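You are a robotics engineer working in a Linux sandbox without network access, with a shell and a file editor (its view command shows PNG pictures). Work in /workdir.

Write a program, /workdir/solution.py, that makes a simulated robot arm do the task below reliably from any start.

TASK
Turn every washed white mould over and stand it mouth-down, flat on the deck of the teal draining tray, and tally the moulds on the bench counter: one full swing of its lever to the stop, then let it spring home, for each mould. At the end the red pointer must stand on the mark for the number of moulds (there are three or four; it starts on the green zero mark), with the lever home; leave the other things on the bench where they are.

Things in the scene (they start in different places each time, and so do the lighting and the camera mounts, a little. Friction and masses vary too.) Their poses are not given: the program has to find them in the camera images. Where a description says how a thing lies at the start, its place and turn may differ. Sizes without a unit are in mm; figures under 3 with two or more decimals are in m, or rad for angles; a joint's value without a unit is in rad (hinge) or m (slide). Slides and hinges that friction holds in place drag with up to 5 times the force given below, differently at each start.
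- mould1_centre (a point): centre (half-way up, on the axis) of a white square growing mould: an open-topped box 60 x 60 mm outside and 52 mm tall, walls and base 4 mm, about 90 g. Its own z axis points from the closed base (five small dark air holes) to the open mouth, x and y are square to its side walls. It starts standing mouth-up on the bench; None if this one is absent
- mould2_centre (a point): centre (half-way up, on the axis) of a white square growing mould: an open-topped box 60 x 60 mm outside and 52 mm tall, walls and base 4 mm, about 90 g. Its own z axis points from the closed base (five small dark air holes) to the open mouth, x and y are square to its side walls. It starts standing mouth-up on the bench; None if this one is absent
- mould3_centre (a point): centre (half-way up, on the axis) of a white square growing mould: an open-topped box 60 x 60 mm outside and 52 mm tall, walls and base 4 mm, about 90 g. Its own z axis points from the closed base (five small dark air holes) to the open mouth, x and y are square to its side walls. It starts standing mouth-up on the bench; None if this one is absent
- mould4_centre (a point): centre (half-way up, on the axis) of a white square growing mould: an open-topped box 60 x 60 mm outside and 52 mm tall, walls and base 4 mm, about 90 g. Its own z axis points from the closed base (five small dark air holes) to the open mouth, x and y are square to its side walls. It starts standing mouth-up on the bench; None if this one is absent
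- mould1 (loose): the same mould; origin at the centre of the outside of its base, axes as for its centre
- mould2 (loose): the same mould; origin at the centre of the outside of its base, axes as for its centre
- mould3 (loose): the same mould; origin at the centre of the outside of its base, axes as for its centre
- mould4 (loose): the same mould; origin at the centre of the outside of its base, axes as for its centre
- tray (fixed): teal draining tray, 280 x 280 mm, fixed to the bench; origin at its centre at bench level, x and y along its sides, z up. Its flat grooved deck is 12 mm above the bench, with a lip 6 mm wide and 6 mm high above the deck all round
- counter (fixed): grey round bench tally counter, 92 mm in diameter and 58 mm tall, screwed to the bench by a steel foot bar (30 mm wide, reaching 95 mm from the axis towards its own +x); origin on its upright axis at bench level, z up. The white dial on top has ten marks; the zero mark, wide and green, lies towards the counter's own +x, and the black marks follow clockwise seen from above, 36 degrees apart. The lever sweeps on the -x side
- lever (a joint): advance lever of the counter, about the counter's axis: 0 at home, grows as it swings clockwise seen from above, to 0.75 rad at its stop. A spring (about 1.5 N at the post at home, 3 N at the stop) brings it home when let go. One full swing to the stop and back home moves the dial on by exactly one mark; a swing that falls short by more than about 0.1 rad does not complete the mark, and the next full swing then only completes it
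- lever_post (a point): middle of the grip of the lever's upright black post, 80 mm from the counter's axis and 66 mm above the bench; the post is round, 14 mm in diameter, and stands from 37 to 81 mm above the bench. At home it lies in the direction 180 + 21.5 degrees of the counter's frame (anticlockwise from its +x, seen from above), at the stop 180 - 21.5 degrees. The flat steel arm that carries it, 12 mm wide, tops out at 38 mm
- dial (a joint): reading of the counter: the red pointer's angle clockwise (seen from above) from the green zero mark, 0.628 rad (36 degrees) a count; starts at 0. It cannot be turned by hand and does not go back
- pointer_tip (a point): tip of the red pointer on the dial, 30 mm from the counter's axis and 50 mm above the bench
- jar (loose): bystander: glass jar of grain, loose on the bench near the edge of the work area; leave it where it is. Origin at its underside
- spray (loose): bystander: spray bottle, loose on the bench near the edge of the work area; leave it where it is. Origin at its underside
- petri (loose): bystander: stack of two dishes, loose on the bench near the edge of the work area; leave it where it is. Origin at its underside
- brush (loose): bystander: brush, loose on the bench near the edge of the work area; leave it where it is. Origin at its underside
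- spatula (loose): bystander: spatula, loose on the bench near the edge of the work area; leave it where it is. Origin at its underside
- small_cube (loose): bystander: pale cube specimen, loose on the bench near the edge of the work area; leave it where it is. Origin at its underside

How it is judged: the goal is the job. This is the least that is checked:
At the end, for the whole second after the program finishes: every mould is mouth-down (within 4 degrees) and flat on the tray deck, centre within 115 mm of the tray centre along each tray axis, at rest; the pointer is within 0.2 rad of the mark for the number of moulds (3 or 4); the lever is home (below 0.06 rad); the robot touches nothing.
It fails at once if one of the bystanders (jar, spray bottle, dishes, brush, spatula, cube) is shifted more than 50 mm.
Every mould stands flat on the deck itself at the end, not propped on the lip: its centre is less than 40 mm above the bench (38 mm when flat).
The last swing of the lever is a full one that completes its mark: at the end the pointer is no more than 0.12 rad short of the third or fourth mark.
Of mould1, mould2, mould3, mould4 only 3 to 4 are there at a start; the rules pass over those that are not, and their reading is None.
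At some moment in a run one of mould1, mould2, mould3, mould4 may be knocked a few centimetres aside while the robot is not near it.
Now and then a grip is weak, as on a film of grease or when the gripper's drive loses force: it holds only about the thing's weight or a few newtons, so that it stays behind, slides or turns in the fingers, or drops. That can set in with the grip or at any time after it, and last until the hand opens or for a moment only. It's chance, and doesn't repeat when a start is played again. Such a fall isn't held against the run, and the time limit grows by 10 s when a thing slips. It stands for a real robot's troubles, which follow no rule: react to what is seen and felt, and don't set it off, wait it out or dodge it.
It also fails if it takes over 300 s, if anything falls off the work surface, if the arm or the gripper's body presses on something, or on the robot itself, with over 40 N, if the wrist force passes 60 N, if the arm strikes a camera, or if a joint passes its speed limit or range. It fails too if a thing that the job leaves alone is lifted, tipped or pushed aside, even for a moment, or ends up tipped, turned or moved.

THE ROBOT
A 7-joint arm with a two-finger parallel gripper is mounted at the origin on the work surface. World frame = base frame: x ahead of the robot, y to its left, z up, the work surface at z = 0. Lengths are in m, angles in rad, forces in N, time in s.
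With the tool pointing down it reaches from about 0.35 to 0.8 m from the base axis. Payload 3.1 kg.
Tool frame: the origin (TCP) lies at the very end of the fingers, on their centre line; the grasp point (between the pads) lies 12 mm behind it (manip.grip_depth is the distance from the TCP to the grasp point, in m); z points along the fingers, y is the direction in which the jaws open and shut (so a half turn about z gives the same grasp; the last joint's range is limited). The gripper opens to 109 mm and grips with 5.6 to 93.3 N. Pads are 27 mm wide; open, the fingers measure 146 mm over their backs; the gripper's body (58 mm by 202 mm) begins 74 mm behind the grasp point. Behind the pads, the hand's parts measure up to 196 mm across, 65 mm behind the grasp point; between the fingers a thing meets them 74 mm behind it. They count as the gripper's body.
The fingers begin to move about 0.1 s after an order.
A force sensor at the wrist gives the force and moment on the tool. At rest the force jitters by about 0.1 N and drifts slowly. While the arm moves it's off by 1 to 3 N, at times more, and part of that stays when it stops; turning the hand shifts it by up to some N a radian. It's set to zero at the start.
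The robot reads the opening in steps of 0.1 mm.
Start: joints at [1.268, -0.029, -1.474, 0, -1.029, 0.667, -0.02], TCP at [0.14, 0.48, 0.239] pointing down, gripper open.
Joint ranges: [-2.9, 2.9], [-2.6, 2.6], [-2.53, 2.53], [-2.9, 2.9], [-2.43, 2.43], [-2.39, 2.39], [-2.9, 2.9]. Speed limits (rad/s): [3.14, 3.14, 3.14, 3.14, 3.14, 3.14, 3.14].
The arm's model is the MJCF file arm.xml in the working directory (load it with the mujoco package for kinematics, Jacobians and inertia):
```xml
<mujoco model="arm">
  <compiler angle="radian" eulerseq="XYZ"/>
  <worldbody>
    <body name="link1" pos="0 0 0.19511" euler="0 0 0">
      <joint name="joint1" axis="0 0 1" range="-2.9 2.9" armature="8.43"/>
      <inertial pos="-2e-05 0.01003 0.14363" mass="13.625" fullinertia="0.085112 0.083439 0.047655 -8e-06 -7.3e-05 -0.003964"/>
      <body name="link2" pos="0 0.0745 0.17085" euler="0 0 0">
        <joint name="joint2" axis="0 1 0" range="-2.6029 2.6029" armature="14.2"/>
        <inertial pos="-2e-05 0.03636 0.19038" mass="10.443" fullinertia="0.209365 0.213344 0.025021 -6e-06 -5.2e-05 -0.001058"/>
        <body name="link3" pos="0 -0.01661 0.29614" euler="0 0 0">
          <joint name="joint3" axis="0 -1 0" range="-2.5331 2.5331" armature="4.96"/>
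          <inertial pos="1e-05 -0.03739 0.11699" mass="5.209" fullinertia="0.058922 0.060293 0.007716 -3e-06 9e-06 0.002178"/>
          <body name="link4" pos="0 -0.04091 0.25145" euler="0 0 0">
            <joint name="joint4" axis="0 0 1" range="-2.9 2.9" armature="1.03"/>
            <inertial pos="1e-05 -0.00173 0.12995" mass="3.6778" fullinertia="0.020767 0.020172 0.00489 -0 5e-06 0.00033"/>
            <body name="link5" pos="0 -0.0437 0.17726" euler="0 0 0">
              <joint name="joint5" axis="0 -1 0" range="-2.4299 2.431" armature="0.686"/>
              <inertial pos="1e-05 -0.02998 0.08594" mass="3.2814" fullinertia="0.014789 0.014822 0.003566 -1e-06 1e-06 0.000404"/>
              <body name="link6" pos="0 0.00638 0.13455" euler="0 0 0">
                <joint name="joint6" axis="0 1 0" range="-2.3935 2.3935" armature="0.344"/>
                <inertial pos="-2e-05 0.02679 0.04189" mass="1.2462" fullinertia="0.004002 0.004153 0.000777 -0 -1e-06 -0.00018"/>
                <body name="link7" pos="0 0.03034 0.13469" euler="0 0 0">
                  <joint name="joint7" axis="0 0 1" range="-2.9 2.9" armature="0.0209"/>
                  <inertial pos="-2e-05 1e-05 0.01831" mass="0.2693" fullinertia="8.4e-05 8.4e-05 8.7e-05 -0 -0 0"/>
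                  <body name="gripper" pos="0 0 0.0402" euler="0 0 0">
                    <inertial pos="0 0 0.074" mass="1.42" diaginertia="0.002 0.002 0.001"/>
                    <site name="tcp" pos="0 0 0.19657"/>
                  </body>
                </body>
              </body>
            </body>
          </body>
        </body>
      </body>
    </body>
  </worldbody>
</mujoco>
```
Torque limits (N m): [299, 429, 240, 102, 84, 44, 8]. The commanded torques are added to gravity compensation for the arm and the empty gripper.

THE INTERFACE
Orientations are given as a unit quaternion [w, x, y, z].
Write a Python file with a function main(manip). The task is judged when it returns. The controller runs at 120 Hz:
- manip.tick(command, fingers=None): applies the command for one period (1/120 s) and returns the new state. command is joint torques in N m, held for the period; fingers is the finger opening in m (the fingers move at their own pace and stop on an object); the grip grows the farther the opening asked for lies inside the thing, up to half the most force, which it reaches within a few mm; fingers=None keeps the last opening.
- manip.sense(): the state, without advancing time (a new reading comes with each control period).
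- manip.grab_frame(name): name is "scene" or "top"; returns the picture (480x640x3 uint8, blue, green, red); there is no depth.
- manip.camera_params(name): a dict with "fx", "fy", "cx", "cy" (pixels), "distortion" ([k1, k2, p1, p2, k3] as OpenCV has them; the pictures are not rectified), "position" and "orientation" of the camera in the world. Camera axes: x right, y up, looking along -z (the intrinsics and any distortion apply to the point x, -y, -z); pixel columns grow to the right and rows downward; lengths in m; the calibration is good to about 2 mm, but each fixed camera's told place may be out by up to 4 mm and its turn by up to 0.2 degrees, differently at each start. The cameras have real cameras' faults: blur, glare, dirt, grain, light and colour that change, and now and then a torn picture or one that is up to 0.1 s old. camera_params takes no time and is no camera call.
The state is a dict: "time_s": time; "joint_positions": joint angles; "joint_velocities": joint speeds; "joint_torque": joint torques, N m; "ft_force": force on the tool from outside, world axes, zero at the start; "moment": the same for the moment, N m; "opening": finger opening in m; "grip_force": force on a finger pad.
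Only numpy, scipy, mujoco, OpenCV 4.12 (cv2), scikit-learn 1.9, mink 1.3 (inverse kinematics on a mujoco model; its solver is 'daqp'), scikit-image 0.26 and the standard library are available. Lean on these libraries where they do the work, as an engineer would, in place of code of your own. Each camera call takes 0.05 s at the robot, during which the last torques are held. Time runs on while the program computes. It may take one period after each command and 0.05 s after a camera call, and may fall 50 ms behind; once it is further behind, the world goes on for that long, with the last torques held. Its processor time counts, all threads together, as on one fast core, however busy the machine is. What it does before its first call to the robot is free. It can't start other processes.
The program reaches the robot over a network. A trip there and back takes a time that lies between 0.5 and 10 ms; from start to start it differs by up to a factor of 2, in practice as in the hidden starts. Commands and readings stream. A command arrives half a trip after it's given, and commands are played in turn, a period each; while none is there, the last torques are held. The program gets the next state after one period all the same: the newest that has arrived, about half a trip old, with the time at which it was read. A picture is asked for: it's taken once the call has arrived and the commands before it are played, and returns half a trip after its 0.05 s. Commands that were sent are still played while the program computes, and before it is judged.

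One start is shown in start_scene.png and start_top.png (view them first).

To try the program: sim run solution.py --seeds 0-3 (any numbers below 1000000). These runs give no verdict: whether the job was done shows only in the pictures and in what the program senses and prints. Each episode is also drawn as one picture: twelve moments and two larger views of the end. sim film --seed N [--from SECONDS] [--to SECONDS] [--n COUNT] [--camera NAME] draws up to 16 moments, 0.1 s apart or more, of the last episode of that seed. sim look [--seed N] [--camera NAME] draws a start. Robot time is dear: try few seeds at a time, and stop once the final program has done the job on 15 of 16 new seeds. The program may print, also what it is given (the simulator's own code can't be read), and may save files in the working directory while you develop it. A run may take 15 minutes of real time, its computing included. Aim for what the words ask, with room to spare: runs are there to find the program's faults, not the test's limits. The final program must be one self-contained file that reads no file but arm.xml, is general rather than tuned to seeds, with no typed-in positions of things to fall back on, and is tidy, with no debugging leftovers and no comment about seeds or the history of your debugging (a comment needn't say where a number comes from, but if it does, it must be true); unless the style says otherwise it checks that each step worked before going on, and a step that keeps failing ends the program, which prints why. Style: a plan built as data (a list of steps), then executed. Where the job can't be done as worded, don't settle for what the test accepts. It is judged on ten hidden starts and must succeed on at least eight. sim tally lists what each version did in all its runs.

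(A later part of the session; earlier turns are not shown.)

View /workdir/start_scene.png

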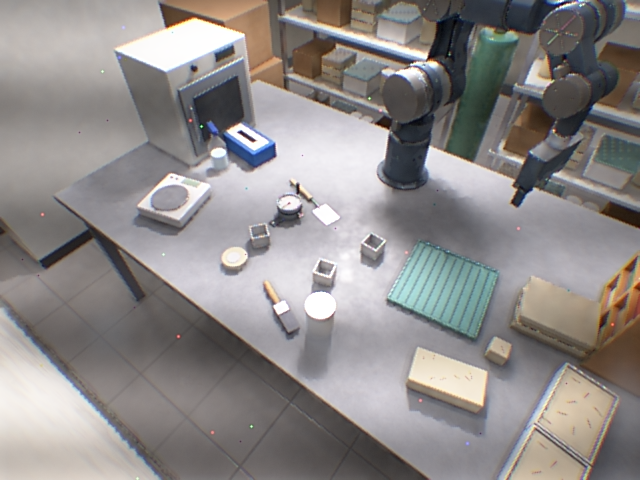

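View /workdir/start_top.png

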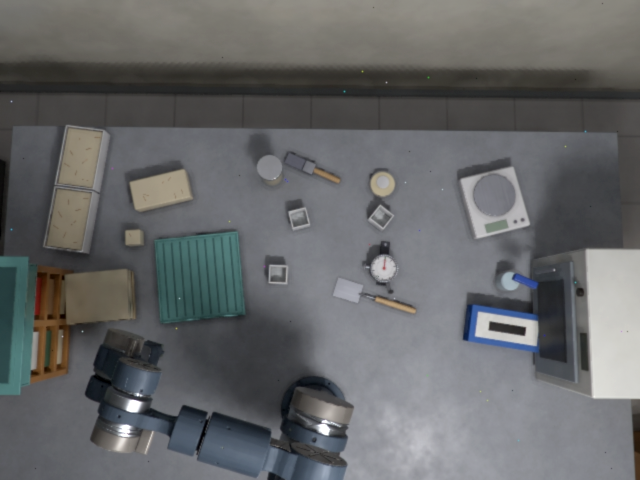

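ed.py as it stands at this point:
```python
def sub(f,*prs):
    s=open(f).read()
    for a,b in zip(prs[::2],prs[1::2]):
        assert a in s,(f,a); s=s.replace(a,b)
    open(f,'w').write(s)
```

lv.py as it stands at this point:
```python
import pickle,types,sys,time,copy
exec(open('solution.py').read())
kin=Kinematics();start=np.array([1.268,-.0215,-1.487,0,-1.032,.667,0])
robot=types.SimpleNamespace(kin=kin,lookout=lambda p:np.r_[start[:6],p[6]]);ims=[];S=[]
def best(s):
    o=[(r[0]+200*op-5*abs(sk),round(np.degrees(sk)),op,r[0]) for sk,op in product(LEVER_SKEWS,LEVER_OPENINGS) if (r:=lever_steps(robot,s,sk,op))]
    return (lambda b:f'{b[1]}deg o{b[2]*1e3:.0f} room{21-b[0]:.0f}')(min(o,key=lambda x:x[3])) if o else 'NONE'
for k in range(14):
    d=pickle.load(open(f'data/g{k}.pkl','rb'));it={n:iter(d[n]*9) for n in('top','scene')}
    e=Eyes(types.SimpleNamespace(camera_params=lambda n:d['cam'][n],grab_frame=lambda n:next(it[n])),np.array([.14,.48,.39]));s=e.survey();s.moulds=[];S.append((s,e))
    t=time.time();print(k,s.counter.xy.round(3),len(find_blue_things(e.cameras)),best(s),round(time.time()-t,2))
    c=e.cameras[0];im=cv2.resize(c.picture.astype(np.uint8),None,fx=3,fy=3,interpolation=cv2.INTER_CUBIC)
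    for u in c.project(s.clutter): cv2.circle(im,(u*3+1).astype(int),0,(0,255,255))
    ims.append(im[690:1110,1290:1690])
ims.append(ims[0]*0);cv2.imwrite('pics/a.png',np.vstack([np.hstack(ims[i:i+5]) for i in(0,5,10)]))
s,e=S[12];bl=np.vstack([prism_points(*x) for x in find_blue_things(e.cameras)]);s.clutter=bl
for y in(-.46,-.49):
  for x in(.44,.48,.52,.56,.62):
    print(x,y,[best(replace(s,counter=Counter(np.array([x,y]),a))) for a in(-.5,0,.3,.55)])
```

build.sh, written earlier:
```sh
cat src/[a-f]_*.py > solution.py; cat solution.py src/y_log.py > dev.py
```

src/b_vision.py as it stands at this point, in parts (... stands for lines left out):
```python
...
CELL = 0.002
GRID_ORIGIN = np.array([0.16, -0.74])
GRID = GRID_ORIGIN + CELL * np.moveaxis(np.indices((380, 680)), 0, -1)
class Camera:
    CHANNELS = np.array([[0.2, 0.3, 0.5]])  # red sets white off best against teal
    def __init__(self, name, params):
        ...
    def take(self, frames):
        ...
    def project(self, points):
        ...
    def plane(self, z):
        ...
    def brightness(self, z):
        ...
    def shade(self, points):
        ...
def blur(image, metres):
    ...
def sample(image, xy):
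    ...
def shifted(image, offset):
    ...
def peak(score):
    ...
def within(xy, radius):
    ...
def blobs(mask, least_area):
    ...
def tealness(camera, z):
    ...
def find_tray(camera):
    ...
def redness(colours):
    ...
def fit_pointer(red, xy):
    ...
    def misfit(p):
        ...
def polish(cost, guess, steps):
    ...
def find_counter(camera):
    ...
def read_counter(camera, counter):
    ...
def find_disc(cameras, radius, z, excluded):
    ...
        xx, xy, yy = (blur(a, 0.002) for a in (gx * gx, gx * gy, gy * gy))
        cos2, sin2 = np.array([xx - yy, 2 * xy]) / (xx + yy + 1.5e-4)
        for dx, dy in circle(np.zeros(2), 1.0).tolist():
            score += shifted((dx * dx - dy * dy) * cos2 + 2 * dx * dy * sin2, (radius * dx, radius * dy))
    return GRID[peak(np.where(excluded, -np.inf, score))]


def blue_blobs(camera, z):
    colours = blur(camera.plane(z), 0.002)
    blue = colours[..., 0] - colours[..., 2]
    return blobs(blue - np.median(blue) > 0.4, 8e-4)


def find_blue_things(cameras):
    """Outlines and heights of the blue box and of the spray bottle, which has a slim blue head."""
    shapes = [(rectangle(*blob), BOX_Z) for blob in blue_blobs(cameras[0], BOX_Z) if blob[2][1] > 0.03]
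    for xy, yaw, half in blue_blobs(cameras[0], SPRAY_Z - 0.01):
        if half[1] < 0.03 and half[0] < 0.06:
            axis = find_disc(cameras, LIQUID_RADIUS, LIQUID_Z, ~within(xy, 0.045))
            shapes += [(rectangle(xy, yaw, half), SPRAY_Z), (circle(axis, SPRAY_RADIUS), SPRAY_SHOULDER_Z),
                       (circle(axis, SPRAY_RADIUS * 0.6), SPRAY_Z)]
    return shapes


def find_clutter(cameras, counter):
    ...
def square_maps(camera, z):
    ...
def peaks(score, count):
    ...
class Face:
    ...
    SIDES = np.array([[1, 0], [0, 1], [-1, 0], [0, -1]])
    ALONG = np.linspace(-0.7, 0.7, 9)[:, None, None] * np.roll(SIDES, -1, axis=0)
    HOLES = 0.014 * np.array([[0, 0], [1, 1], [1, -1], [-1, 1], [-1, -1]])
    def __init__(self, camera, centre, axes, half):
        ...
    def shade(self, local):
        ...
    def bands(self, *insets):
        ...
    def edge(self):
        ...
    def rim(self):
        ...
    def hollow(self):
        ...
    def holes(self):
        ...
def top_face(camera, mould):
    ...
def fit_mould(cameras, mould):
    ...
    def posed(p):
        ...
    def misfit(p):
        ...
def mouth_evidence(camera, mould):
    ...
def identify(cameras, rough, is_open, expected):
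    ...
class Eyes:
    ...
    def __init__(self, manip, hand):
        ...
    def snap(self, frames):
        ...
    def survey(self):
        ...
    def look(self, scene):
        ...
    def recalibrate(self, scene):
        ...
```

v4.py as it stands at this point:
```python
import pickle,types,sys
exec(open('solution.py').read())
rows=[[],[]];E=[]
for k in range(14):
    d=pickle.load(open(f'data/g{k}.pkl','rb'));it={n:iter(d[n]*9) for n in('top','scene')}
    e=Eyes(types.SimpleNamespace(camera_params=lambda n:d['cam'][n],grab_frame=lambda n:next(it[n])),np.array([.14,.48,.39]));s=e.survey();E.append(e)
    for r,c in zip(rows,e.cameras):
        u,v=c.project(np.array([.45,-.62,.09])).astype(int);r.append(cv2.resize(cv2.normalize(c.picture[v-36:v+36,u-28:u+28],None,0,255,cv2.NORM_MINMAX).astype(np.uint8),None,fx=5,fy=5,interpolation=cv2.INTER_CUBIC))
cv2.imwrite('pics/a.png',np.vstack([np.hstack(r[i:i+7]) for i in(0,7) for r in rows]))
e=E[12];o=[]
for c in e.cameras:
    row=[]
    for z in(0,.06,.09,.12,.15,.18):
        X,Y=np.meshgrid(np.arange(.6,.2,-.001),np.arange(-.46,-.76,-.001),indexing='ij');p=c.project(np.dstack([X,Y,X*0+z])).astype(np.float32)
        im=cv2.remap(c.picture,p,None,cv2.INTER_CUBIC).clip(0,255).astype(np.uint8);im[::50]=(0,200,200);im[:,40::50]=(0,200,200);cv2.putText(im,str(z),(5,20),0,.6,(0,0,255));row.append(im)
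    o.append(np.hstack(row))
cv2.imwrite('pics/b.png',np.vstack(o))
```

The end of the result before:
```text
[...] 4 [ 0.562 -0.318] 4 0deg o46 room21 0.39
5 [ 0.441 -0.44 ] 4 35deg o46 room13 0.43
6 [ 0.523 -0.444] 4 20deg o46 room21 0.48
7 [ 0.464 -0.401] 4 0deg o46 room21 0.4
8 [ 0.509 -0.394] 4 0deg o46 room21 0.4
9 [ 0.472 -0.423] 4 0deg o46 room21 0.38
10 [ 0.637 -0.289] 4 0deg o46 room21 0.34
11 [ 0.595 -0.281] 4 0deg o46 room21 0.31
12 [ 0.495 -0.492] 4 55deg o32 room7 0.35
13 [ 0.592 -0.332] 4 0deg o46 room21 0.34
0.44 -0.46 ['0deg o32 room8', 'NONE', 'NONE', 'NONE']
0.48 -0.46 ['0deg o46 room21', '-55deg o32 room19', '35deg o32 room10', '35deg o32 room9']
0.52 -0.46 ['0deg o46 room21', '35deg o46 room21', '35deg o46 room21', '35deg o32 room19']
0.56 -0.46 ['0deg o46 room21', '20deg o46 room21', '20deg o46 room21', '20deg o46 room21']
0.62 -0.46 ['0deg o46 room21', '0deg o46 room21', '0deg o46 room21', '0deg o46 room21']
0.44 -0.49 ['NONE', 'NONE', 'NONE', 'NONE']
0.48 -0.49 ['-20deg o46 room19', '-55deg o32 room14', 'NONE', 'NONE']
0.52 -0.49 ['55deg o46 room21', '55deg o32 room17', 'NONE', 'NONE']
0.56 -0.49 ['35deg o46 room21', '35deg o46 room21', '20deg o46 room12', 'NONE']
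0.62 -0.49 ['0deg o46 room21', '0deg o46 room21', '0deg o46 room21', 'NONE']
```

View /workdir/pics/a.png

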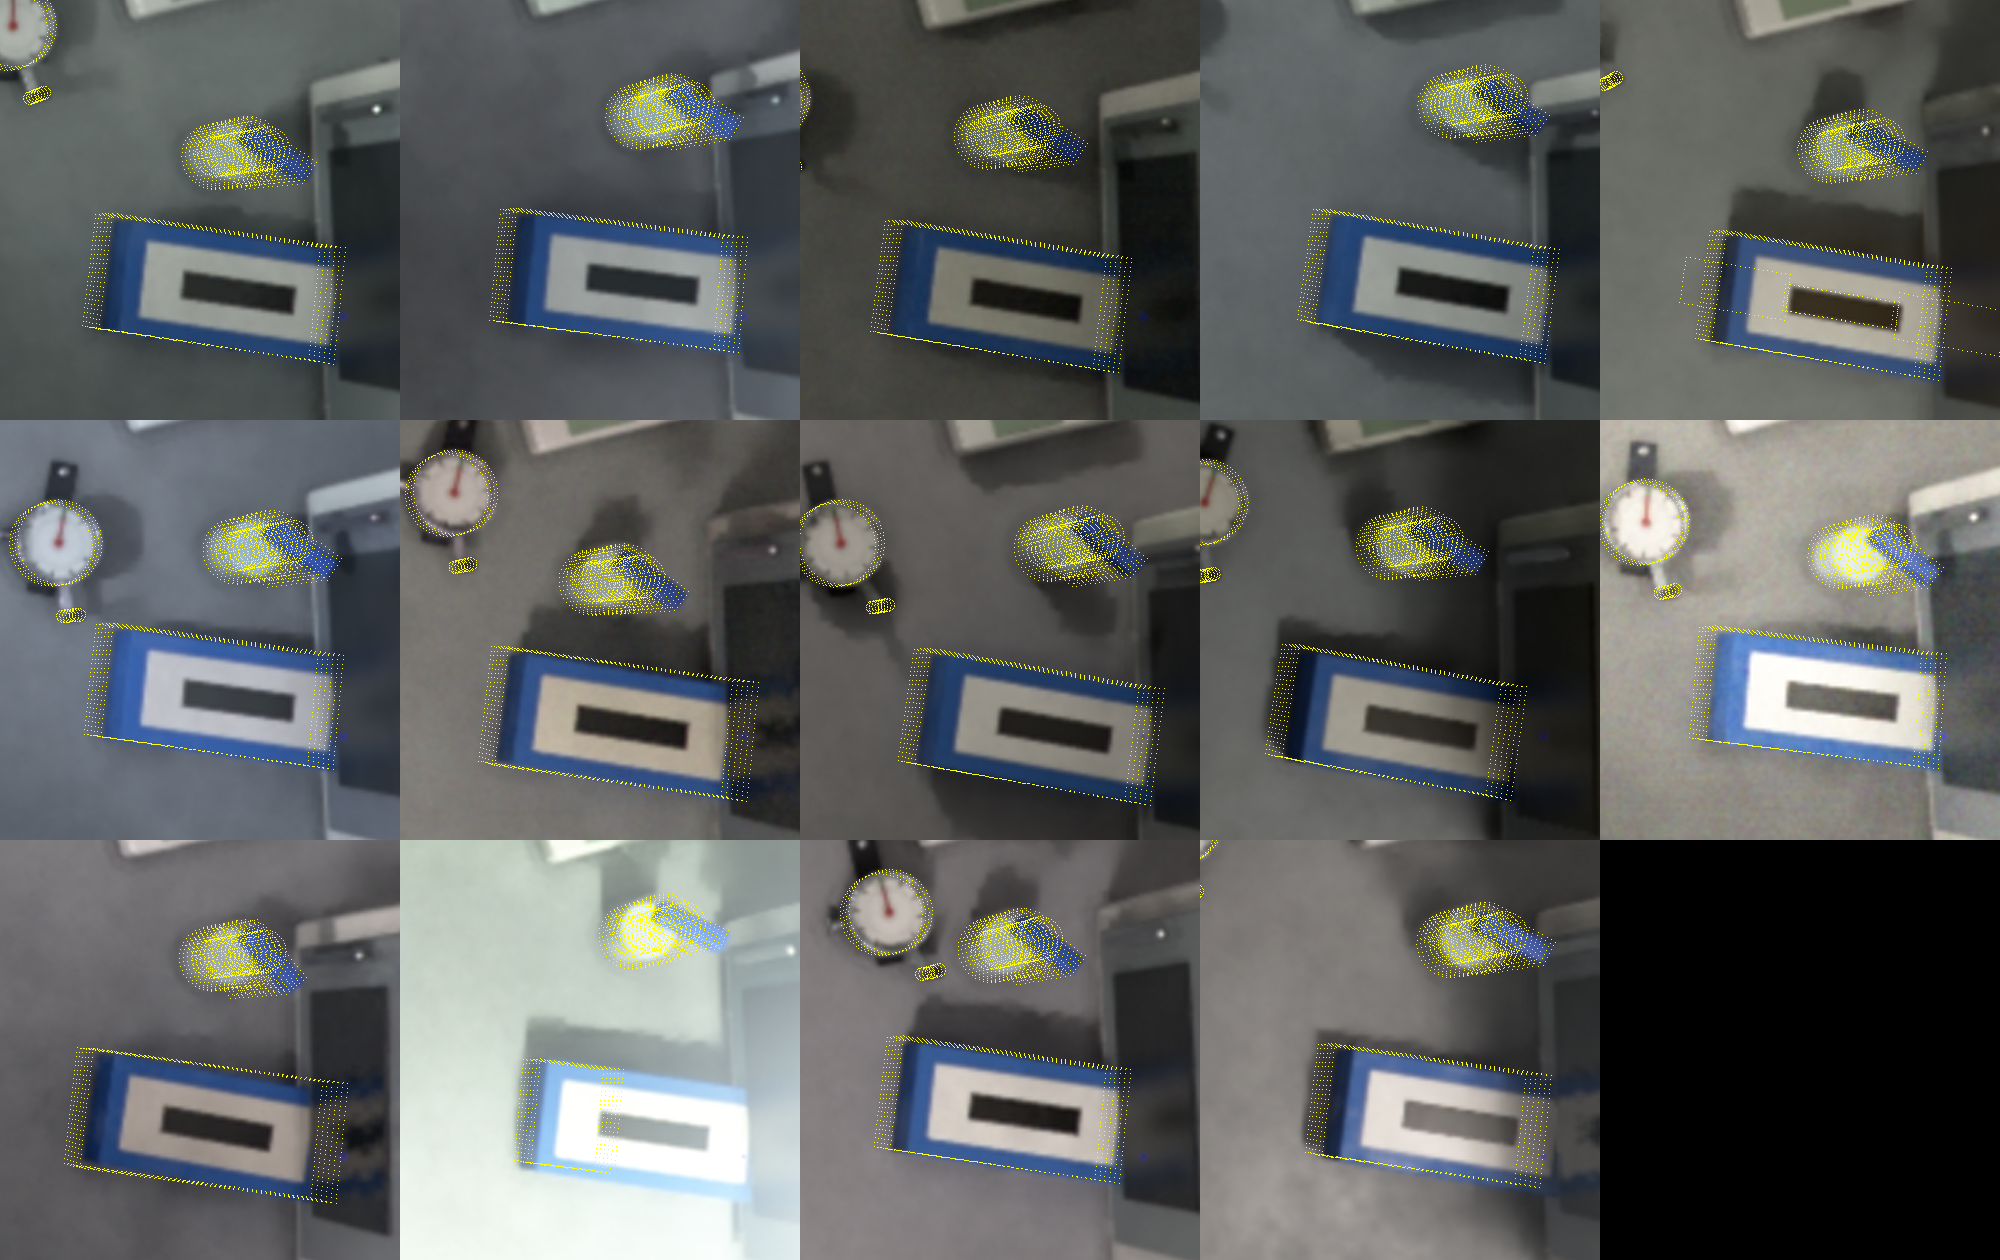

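```bash
cd /workdir; python - <<'E'
from ed import sub
sub('src/b_vision.py','''def blue_blobs(camera, z):''','''def blue_mask(camera, z):''',"return blobs(blue - np.median(blue) > 0.4, 8e-4)","return blue - np.median(blue) > 0.4",
'''    shapes = [(rectangle(*blob), BOX_Z) for blob in blue_blobs(cameras[0], BOX_Z) if blob[2][1] > 0.03]
    for xy, yaw, half in blue_blobs(cameras[0], SPRAY_Z - 0.01):''','''    footprints = blobs(blue_mask(cameras[0], BOX_Z) & blue_mask(cameras[0], 0.0), 8e-4)
    shapes = [(rectangle(xy, yaw, half), BOX_Z) for xy, yaw, half in footprints if half[0] > 0.045]
    for xy, yaw, half in blobs(blue_mask(cameras[0], SPRAY_Z - 0.01), 8e-4):''')
E
sh build.sh; python lv.py; sim run dev.py --seeds 107 | cut -c1-200; (cat dev.py; echo "build_plan=lambda n:[Tally(1),Tally(2)]
LEVER_SKEWS=np.radians([55]);LEVER_OPENINGS=(.032,)") > t2.py;  sim run t2.py --seeds 1,9 | cut -c1-200; sed -i 's/radians(\[55\])/radians([-55])/' t2.py; sim run t2.py --seeds 9 | cut -c1-200
```

View /workdir/pics/a.png

```text
0 [ 0.556 -0.395] 4 0deg o46 room21 0.39
1 [ 0.461 -0.274] 4 0deg o46 room21 0.35
2 [ 0.489 -0.345] 4 0deg o46 room21 0.39
3 [ 0.597 -0.294] 4 0deg o46 room21 0.39
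4 [ 0.562 -0.318] 5 0deg o46 room21 0.39
5 [ 0.441 -0.44 ] 4 20deg o46 room21 0.41
6 [ 0.523 -0.444] 4 20deg o46 room21 0.44
7 [ 0.464 -0.401] 4 0deg o46 room21 0.42
8 [ 0.509 -0.394] 4 0deg o46 room21 0.5
9 [ 0.472 -0.423] 4 0deg o46 room21 0.46
10 [ 0.637 -0.289] 4 0deg o46 room21 0.49
11 [ 0.595 -0.281] 3 0deg o46 room21 0.3
12 [ 0.495 -0.492] 4 55deg o32 room7 0.35
13 [ 0.592 -0.332] 5 0deg o46 room21 0.35
0.44 -0.46 ['0deg o46 room21', '20deg o46 room10', 'NONE', 'NONE']
0.48 -0.46 ['0deg o46 room21', '-55deg o32 room21', '35deg o32 room17', '35deg o32 room17']
0.52 -0.46 ['0deg o46 room21', '35deg o46 room21', '35deg o46 room21', '35deg o32 room19']
0.56 -0.46 ['0deg o46 room21', '20deg o46 room21', '20deg o46 room21', '20deg o46 room21']
0.62 -0.46 ['0deg o46 room21', '0deg o46 room21', '0deg o46 room21', '0deg o46 room21']
0.44 -0.49 ['45deg o32 room6', 'NONE', 'NONE', 'NONE']
0.48 -0.49 ['-20deg o46 room21', '-55deg o32 room14', 'NONE', 'NONE']
0.52 -0.49 ['55deg o46 room21', '55deg o32 room17', 'NONE', 'NONE']
0.56 -0.49 ['35deg o46 room21', '35deg o46 room21', '20deg o46 room12', 'NONE']
0.62 -0.49 ['0deg o46 room21', '0deg o46 room21', '0deg o46 room21', 'NONE']
seed 107: ran (144.38 s, 7.97 s of it while the program computed)
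  peaks (forces smoothed over 0.04 s; joint_speed as a share of its limit): {'wrist_N': 11.61, 'joint_speed': 0.64}
  printed:
    rec 14
    t=2 up(613,-183,27) up(564,-64,68) up(426,-216,43) r=0.00  
    t=18 up(609,-178,27) up(422,-211,43) side(407,288,138T) r=0.01 exp side(407,288,140T) [-3.7  5.1] [turn 45 o92 c0.0 n7] touch-2.4
    t=35 up(609,-179,27) down(404,294,51T) up(422,-212,43) r=0.00 exp down(404,293,-40T) [-4.2  3.3] [turn 45 o92 c0.3 n7] touch+0.6
    t=52 down(404,295,50T) up(422,-211,43) side(512,422,-39T) r=0.01 exp side(512,422,-40T) [-3.7  5.2] [turn 45 o92 c0.0 n7] touch+1.3
    t=67 down(404,294,50T) up(445,-179,42) down(393,413,50T) r=-0.00 exp down(393,412,140T) [-3.8  4.4] [turn 45 o92 c0.0 n7] touch+0.1
    t=83 down(404,294,51T) down(393,412,50T) side(564,-64,95) r=0.00 exp side(564,-64,95) [-3.4  4.1] [turn 45 o92 c0.0 n7] touch+1.0
    t=99 down(404,294,51T) down(523,303,4T) down(393,412,50T) r=0.00 exp down(523,303,-85T) [-3.6  3.9] [turn 45 o92 c0.0 n7] touch-0.9
    t=114 down(404,294,51T) down(523,303,5T) down(393,412,49T) r=0.99   skew=55 stop=0.841
    t=128 down(404,294,51T) down(523,303,5T) down(393,412,50T) r=2.01   skew=55 stop=0.847
    t=143 down(404,294,51T) down(523,303,5T) down(393,412,49T) r=3.00   skew=55 stop=0.844
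    done: 3 moulds mouth-down on the tray, counter at 3.00
seed 107 drawn, picture: /workdir/pics/film_40_107.png
1 run
seed 1: ran (29.65 s, 2.07 s of it while the program computed)
  peaks (forces smoothed over 0.04 s; joint_speed as a share of its limit): {'wrist_N': 15.89, 'joint_speed': 0.38}
  printed:
    rec 16
    t=2 up(570,-144,72) up(458,-26,38) up(436,-127,77) up(558,119,20) r=0.00  
    t=15 up(437,-127,77) up(458,-26,38) up(571,-145,72) up(558,119,20) r=0.95   skew=55 stop=0.756
    t=28 up(436,-127,77) up(458,-26,38) up(570,-144,72) up(558,119,20) r=1.94   skew=55 stop=0.757
    stopped: the counter reads 1.9 for 4 moulds
seed 9: ran (31.01 s, 1.83 s of it while the program computed)
  peaks (forces smoothed over 0.04 s; joint_speed as a share of its limit): {'wrist_N': 14.33, 'joint_speed': 0.38}
  printed:
    rec 15
    t=2 up(556,-166,18) up(497,-26,22) up(635,-62,65) r=0.00  
    t=16 up(556,-166,18) up(635,-62,65) up(497,-26,23) r=1.00   skew=55 stop=0.819
    t=30 up(556,-166,19) up(635,-62,66) up(497,-26,23) r=2.00   skew=55 stop=0.818
    stopped: the counter reads 2.0 for 3 moulds
seed 1 drawn, picture: /workdir/pics/film_42_1.png
seed 9 drawn, picture: /workdir/pics/film_42_9.png
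2 run
seed 9: ran (30.21 s, 2.08 s of it while the program computed)
  peaks (forces smoothed over 0.04 s; joint_speed as a share of its limit): {'wrist_N': 11.16, 'joint_speed': 0.38}
  printed:
    rec 17
    t=2 up(556,-166,18) up(497,-26,22) up(635,-62,65) r=0.00  
    t=15 up(556,-166,19) up(635,-62,66) up(497,-26,22) r=0.99   skew=-55 stop=0.704
    t=29 up(556,-166,18) up(635,-62,65) up(497,-26,22) r=1.97   skew=-55 stop=0.702
    stopped: the counter reads 2.0 for 3 moulds
seed 9 drawn, picture: /workdir/pics/film_43_9.png
1 run
```

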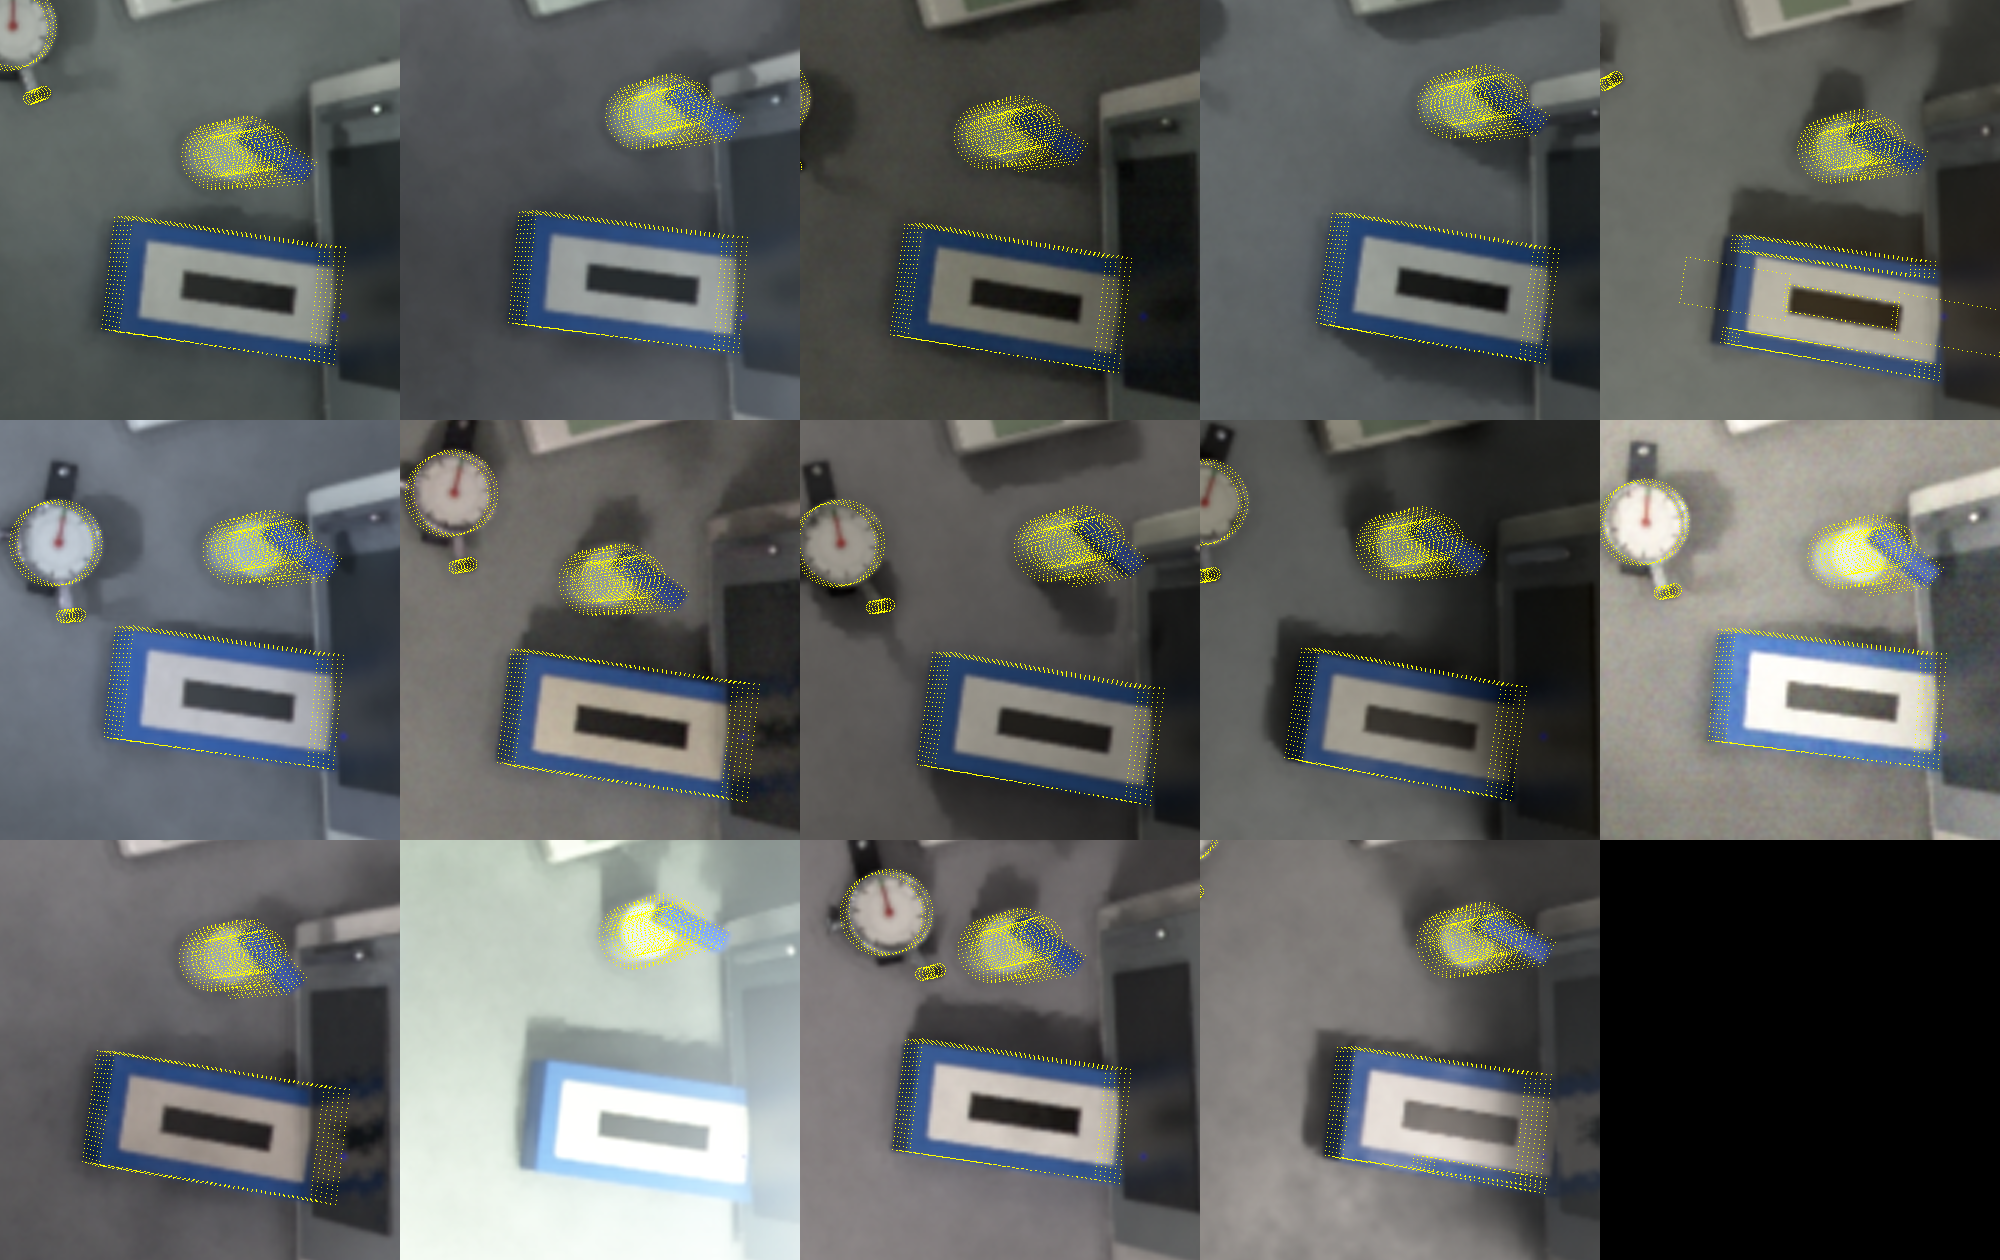

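```bash
cd /workdir; sed -i 's/np.median(blue) > 0.4/np.median(blue) > 0.3/' src/b_vision.py; sh build.sh; python lv.py | head -14; python - <<'E'
import pickle,cv2,numpy as np
f=open('data/s14.pkl','rb');o=[]
try:
    while True:o.append(pickle.load(f))
except EOFError: pass
a,b=[np.log(r['pics'][0].astype(np.float32).mean(2)+15) for r in(o[1],o[-1])];d=b-a;d-=cv2.GaussianBlur(d,(0,0),8)
x=cv2.cvtColor(cv2.resize(np.clip(128+d*300,0,255).astype(np.uint8)[130:370,110:590],None,fx=2.5,fy=2.5),8)
cv2.imwrite('pics/b.png',np.vstack([x,cv2.resize(cv2.imread('pics/a.png'),(1200,756))]))
E
awk 'length>120' solution.py; OMP_NUM_THREADS=1 python stress.py 4 | grep -c STUCK; md5sum solution.py; sim run solution.py --seeds 200-207
```

View /workdir/pics/b.png

```text
0 [ 0.556 -0.395] 4 0deg o46 room21 0.37
1 [ 0.461 -0.274] 4 0deg o46 room21 0.4
2 [ 0.489 -0.345] 8 0deg o46 room21 0.53
3 [ 0.597 -0.294] 4 0deg o46 room21 0.34
4 [ 0.562 -0.318] 4 0deg o46 room21 0.36
5 [ 0.441 -0.44 ] 4 20deg o46 room21 0.4
6 [ 0.523 -0.444] 8 20deg o46 room21 0.49
7 [ 0.464 -0.401] 4 0deg o46 room21 0.39
8 [ 0.509 -0.394] 4 0deg o46 room21 0.52
9 [ 0.472 -0.423] 4 0deg o46 room21 0.36
10 [ 0.637 -0.289] 4 0deg o46 room21 0.31
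11 [ 0.595 -0.281] 5 0deg o46 room21 0.32
12 [ 0.495 -0.492] 4 55deg o32 room5 0.41
13 [ 0.592 -0.332] 4 0deg o46 room21 0.38
4
a56149dbc9ce21319a8311e75262024a  solution.py
seed 200: ran (49.94 s, 28.84 s of it while the program computed)
  peaks (forces smoothed over 0.04 s; joint_speed as a share of its limit): {'wrist_N': 8.64, 'joint_speed': 0.64}
  printed:
    Drain(count=1): no mould can be gripped and set down clear of the other things
    Drain(count=1): no mould can be gripped and set down clear of the other things
    Drain(count=1): no mould can be gripped and set down clear of the other things
    Drain(count=1): no mould can be gripped and set down clear of the other things
    Drain(count=1): no mould can be gripped and set down clear of the other things
    Drain(count=1): no mould can be gripped and set down clear of the other things
    Drain(count=1): no mould can be gripped and set down clear of the other things
    stopped: Drain(count=1) is still not met after 8 tries
seed 201: ran (86.8 s, 19.02 s of it while the program computed)
  peaks (forces smoothed over 0.04 s; joint_speed as a share of its limit): {'wrist_N': 10.22, 'joint_speed': 0.64}
  printed:
    Drain(count=2): no mould can be gripped and set down clear of the other things
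    Drain(count=2): no mould can be gripped and set down clear of the other things
    Drain(count=2): no mould can be gripped and set down clear of the other things
    Drain(count=2): no mould can be gripped and set down clear of the other things
    Drain(count=2): no mould can be gripped and set down clear of the other things
    Drain(count=2): no mould can be gripped and set down clear of the other things
    stopped: Drain(count=2) is still not met after 8 tries
seed 202: ran (81.55 s, 75.45 s of it while the program computed)
  peaks (forces smoothed over 0.04 s; joint_speed as a share of its limit): {'wrist_N': 2.41, 'joint_speed': 0.04}
  printed:
    Drain(count=1): no mould can be gripped and set down clear of the other things
    Drain(count=1): no mould can be gripped and set down clear of the other things
    Drain(count=1): no mould can be gripped and set down clear of the other things
    Drain(count=1): no mould can be gripped and set down clear of the other things
    Drain(count=1): no mould can be gripped and set down clear of the other things
    Drain(count=1): no mould can be gripped and set down clear of the other things
    Drain(count=1): no mould can be gripped and set down clear of the other things
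    Drain(count=1): no mould can be gripped and set down clear of the other things
    stopped: Drain(count=1) is still not met after 8 tries
seed 203: ran (204.54 s, 12.9 s of it while the program computed)
  peaks (forces smoothed over 0.04 s; joint_speed as a share of its limit): {'wrist_N': 13.11, 'joint_speed': 0.64}
  printed:
    CheckHold: the mould has slipped out of the fingers
    CheckHold: the mould has slipped out of the fingers
    done: 4 moulds mouth-down on the tray, counter at 4.09
seed 204: ran (195.55 s, 11.23 s of it while the program computed)
  peaks (forces smoothed over 0.04 s; joint_speed as a share of its limit): {'wrist_N': 13.65, 'joint_speed': 0.64}
  printed:
    CheckHold: the mould has slipped out of the fingers
    done: 4 moulds mouth-down on the tray, counter at 4.03
seed 205: ran (216.69 s, 13.12 s of it while the program computed)
  peaks (forces smoothed over 0.04 s; joint_speed as a share of its limit): {'wrist_N': 12.72, 'joint_speed': 0.64}
  printed:
    Drain(count=3): no mould can be gripped and set down clear of the other things
    Grip: no proper grip (fingers 35 mm apart)
    done: 4 moulds mouth-down on the tray, counter at 4.01
seed 206: ran (85.94 s, 47.48 s of it while the program computed)
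  peaks (forces smoothed over 0.04 s; joint_speed as a share of its limit): {'wrist_N': 9.96, 'joint_speed': 0.64}
  printed:
    Drain(count=1): no mould can be gripped and set down clear of the other things
    Drain(count=1): no mould can be gripped and set down clear of the other things
    Drain(count=1): no mould can be gripped and set down clear of the other things
    Drain(count=1): no mould can be gripped and set down clear of the other things
    Drain(count=1): no mould can be gripped and set down clear of the other things
    Drain(count=1): no mould can be gripped and set down clear of the other things
    stopped: Drain(count=1) is still not met after 8 tries
seed 207: ran (212.92 s, 13.44 s of it while the program computed)
  peaks (forces smoothed over 0.04 s; joint_speed as a share of its limit): {'wrist_N': 16.61, 'joint_speed': 0.64}
  printed:
    stopped: Drain(count=3) is still not met after 8 tries
seed 200 drawn, picture: /workdir/pics/film_51_200.png
seed 201 drawn, picture: /workdir/pics/film_51_201.png
seed 203 drawn, picture: /workdir/pics/film_51_203.png
seed 204 drawn, picture: /workdir/pics/film_51_204.png
seed 205 drawn, picture: /workdir/pics/film_51_205.png
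seed 206 drawn, picture: /workdir/pics/film_51_206.png
seed 207 drawn, picture: /workdir/pics/film_51_207.png
8 run
```

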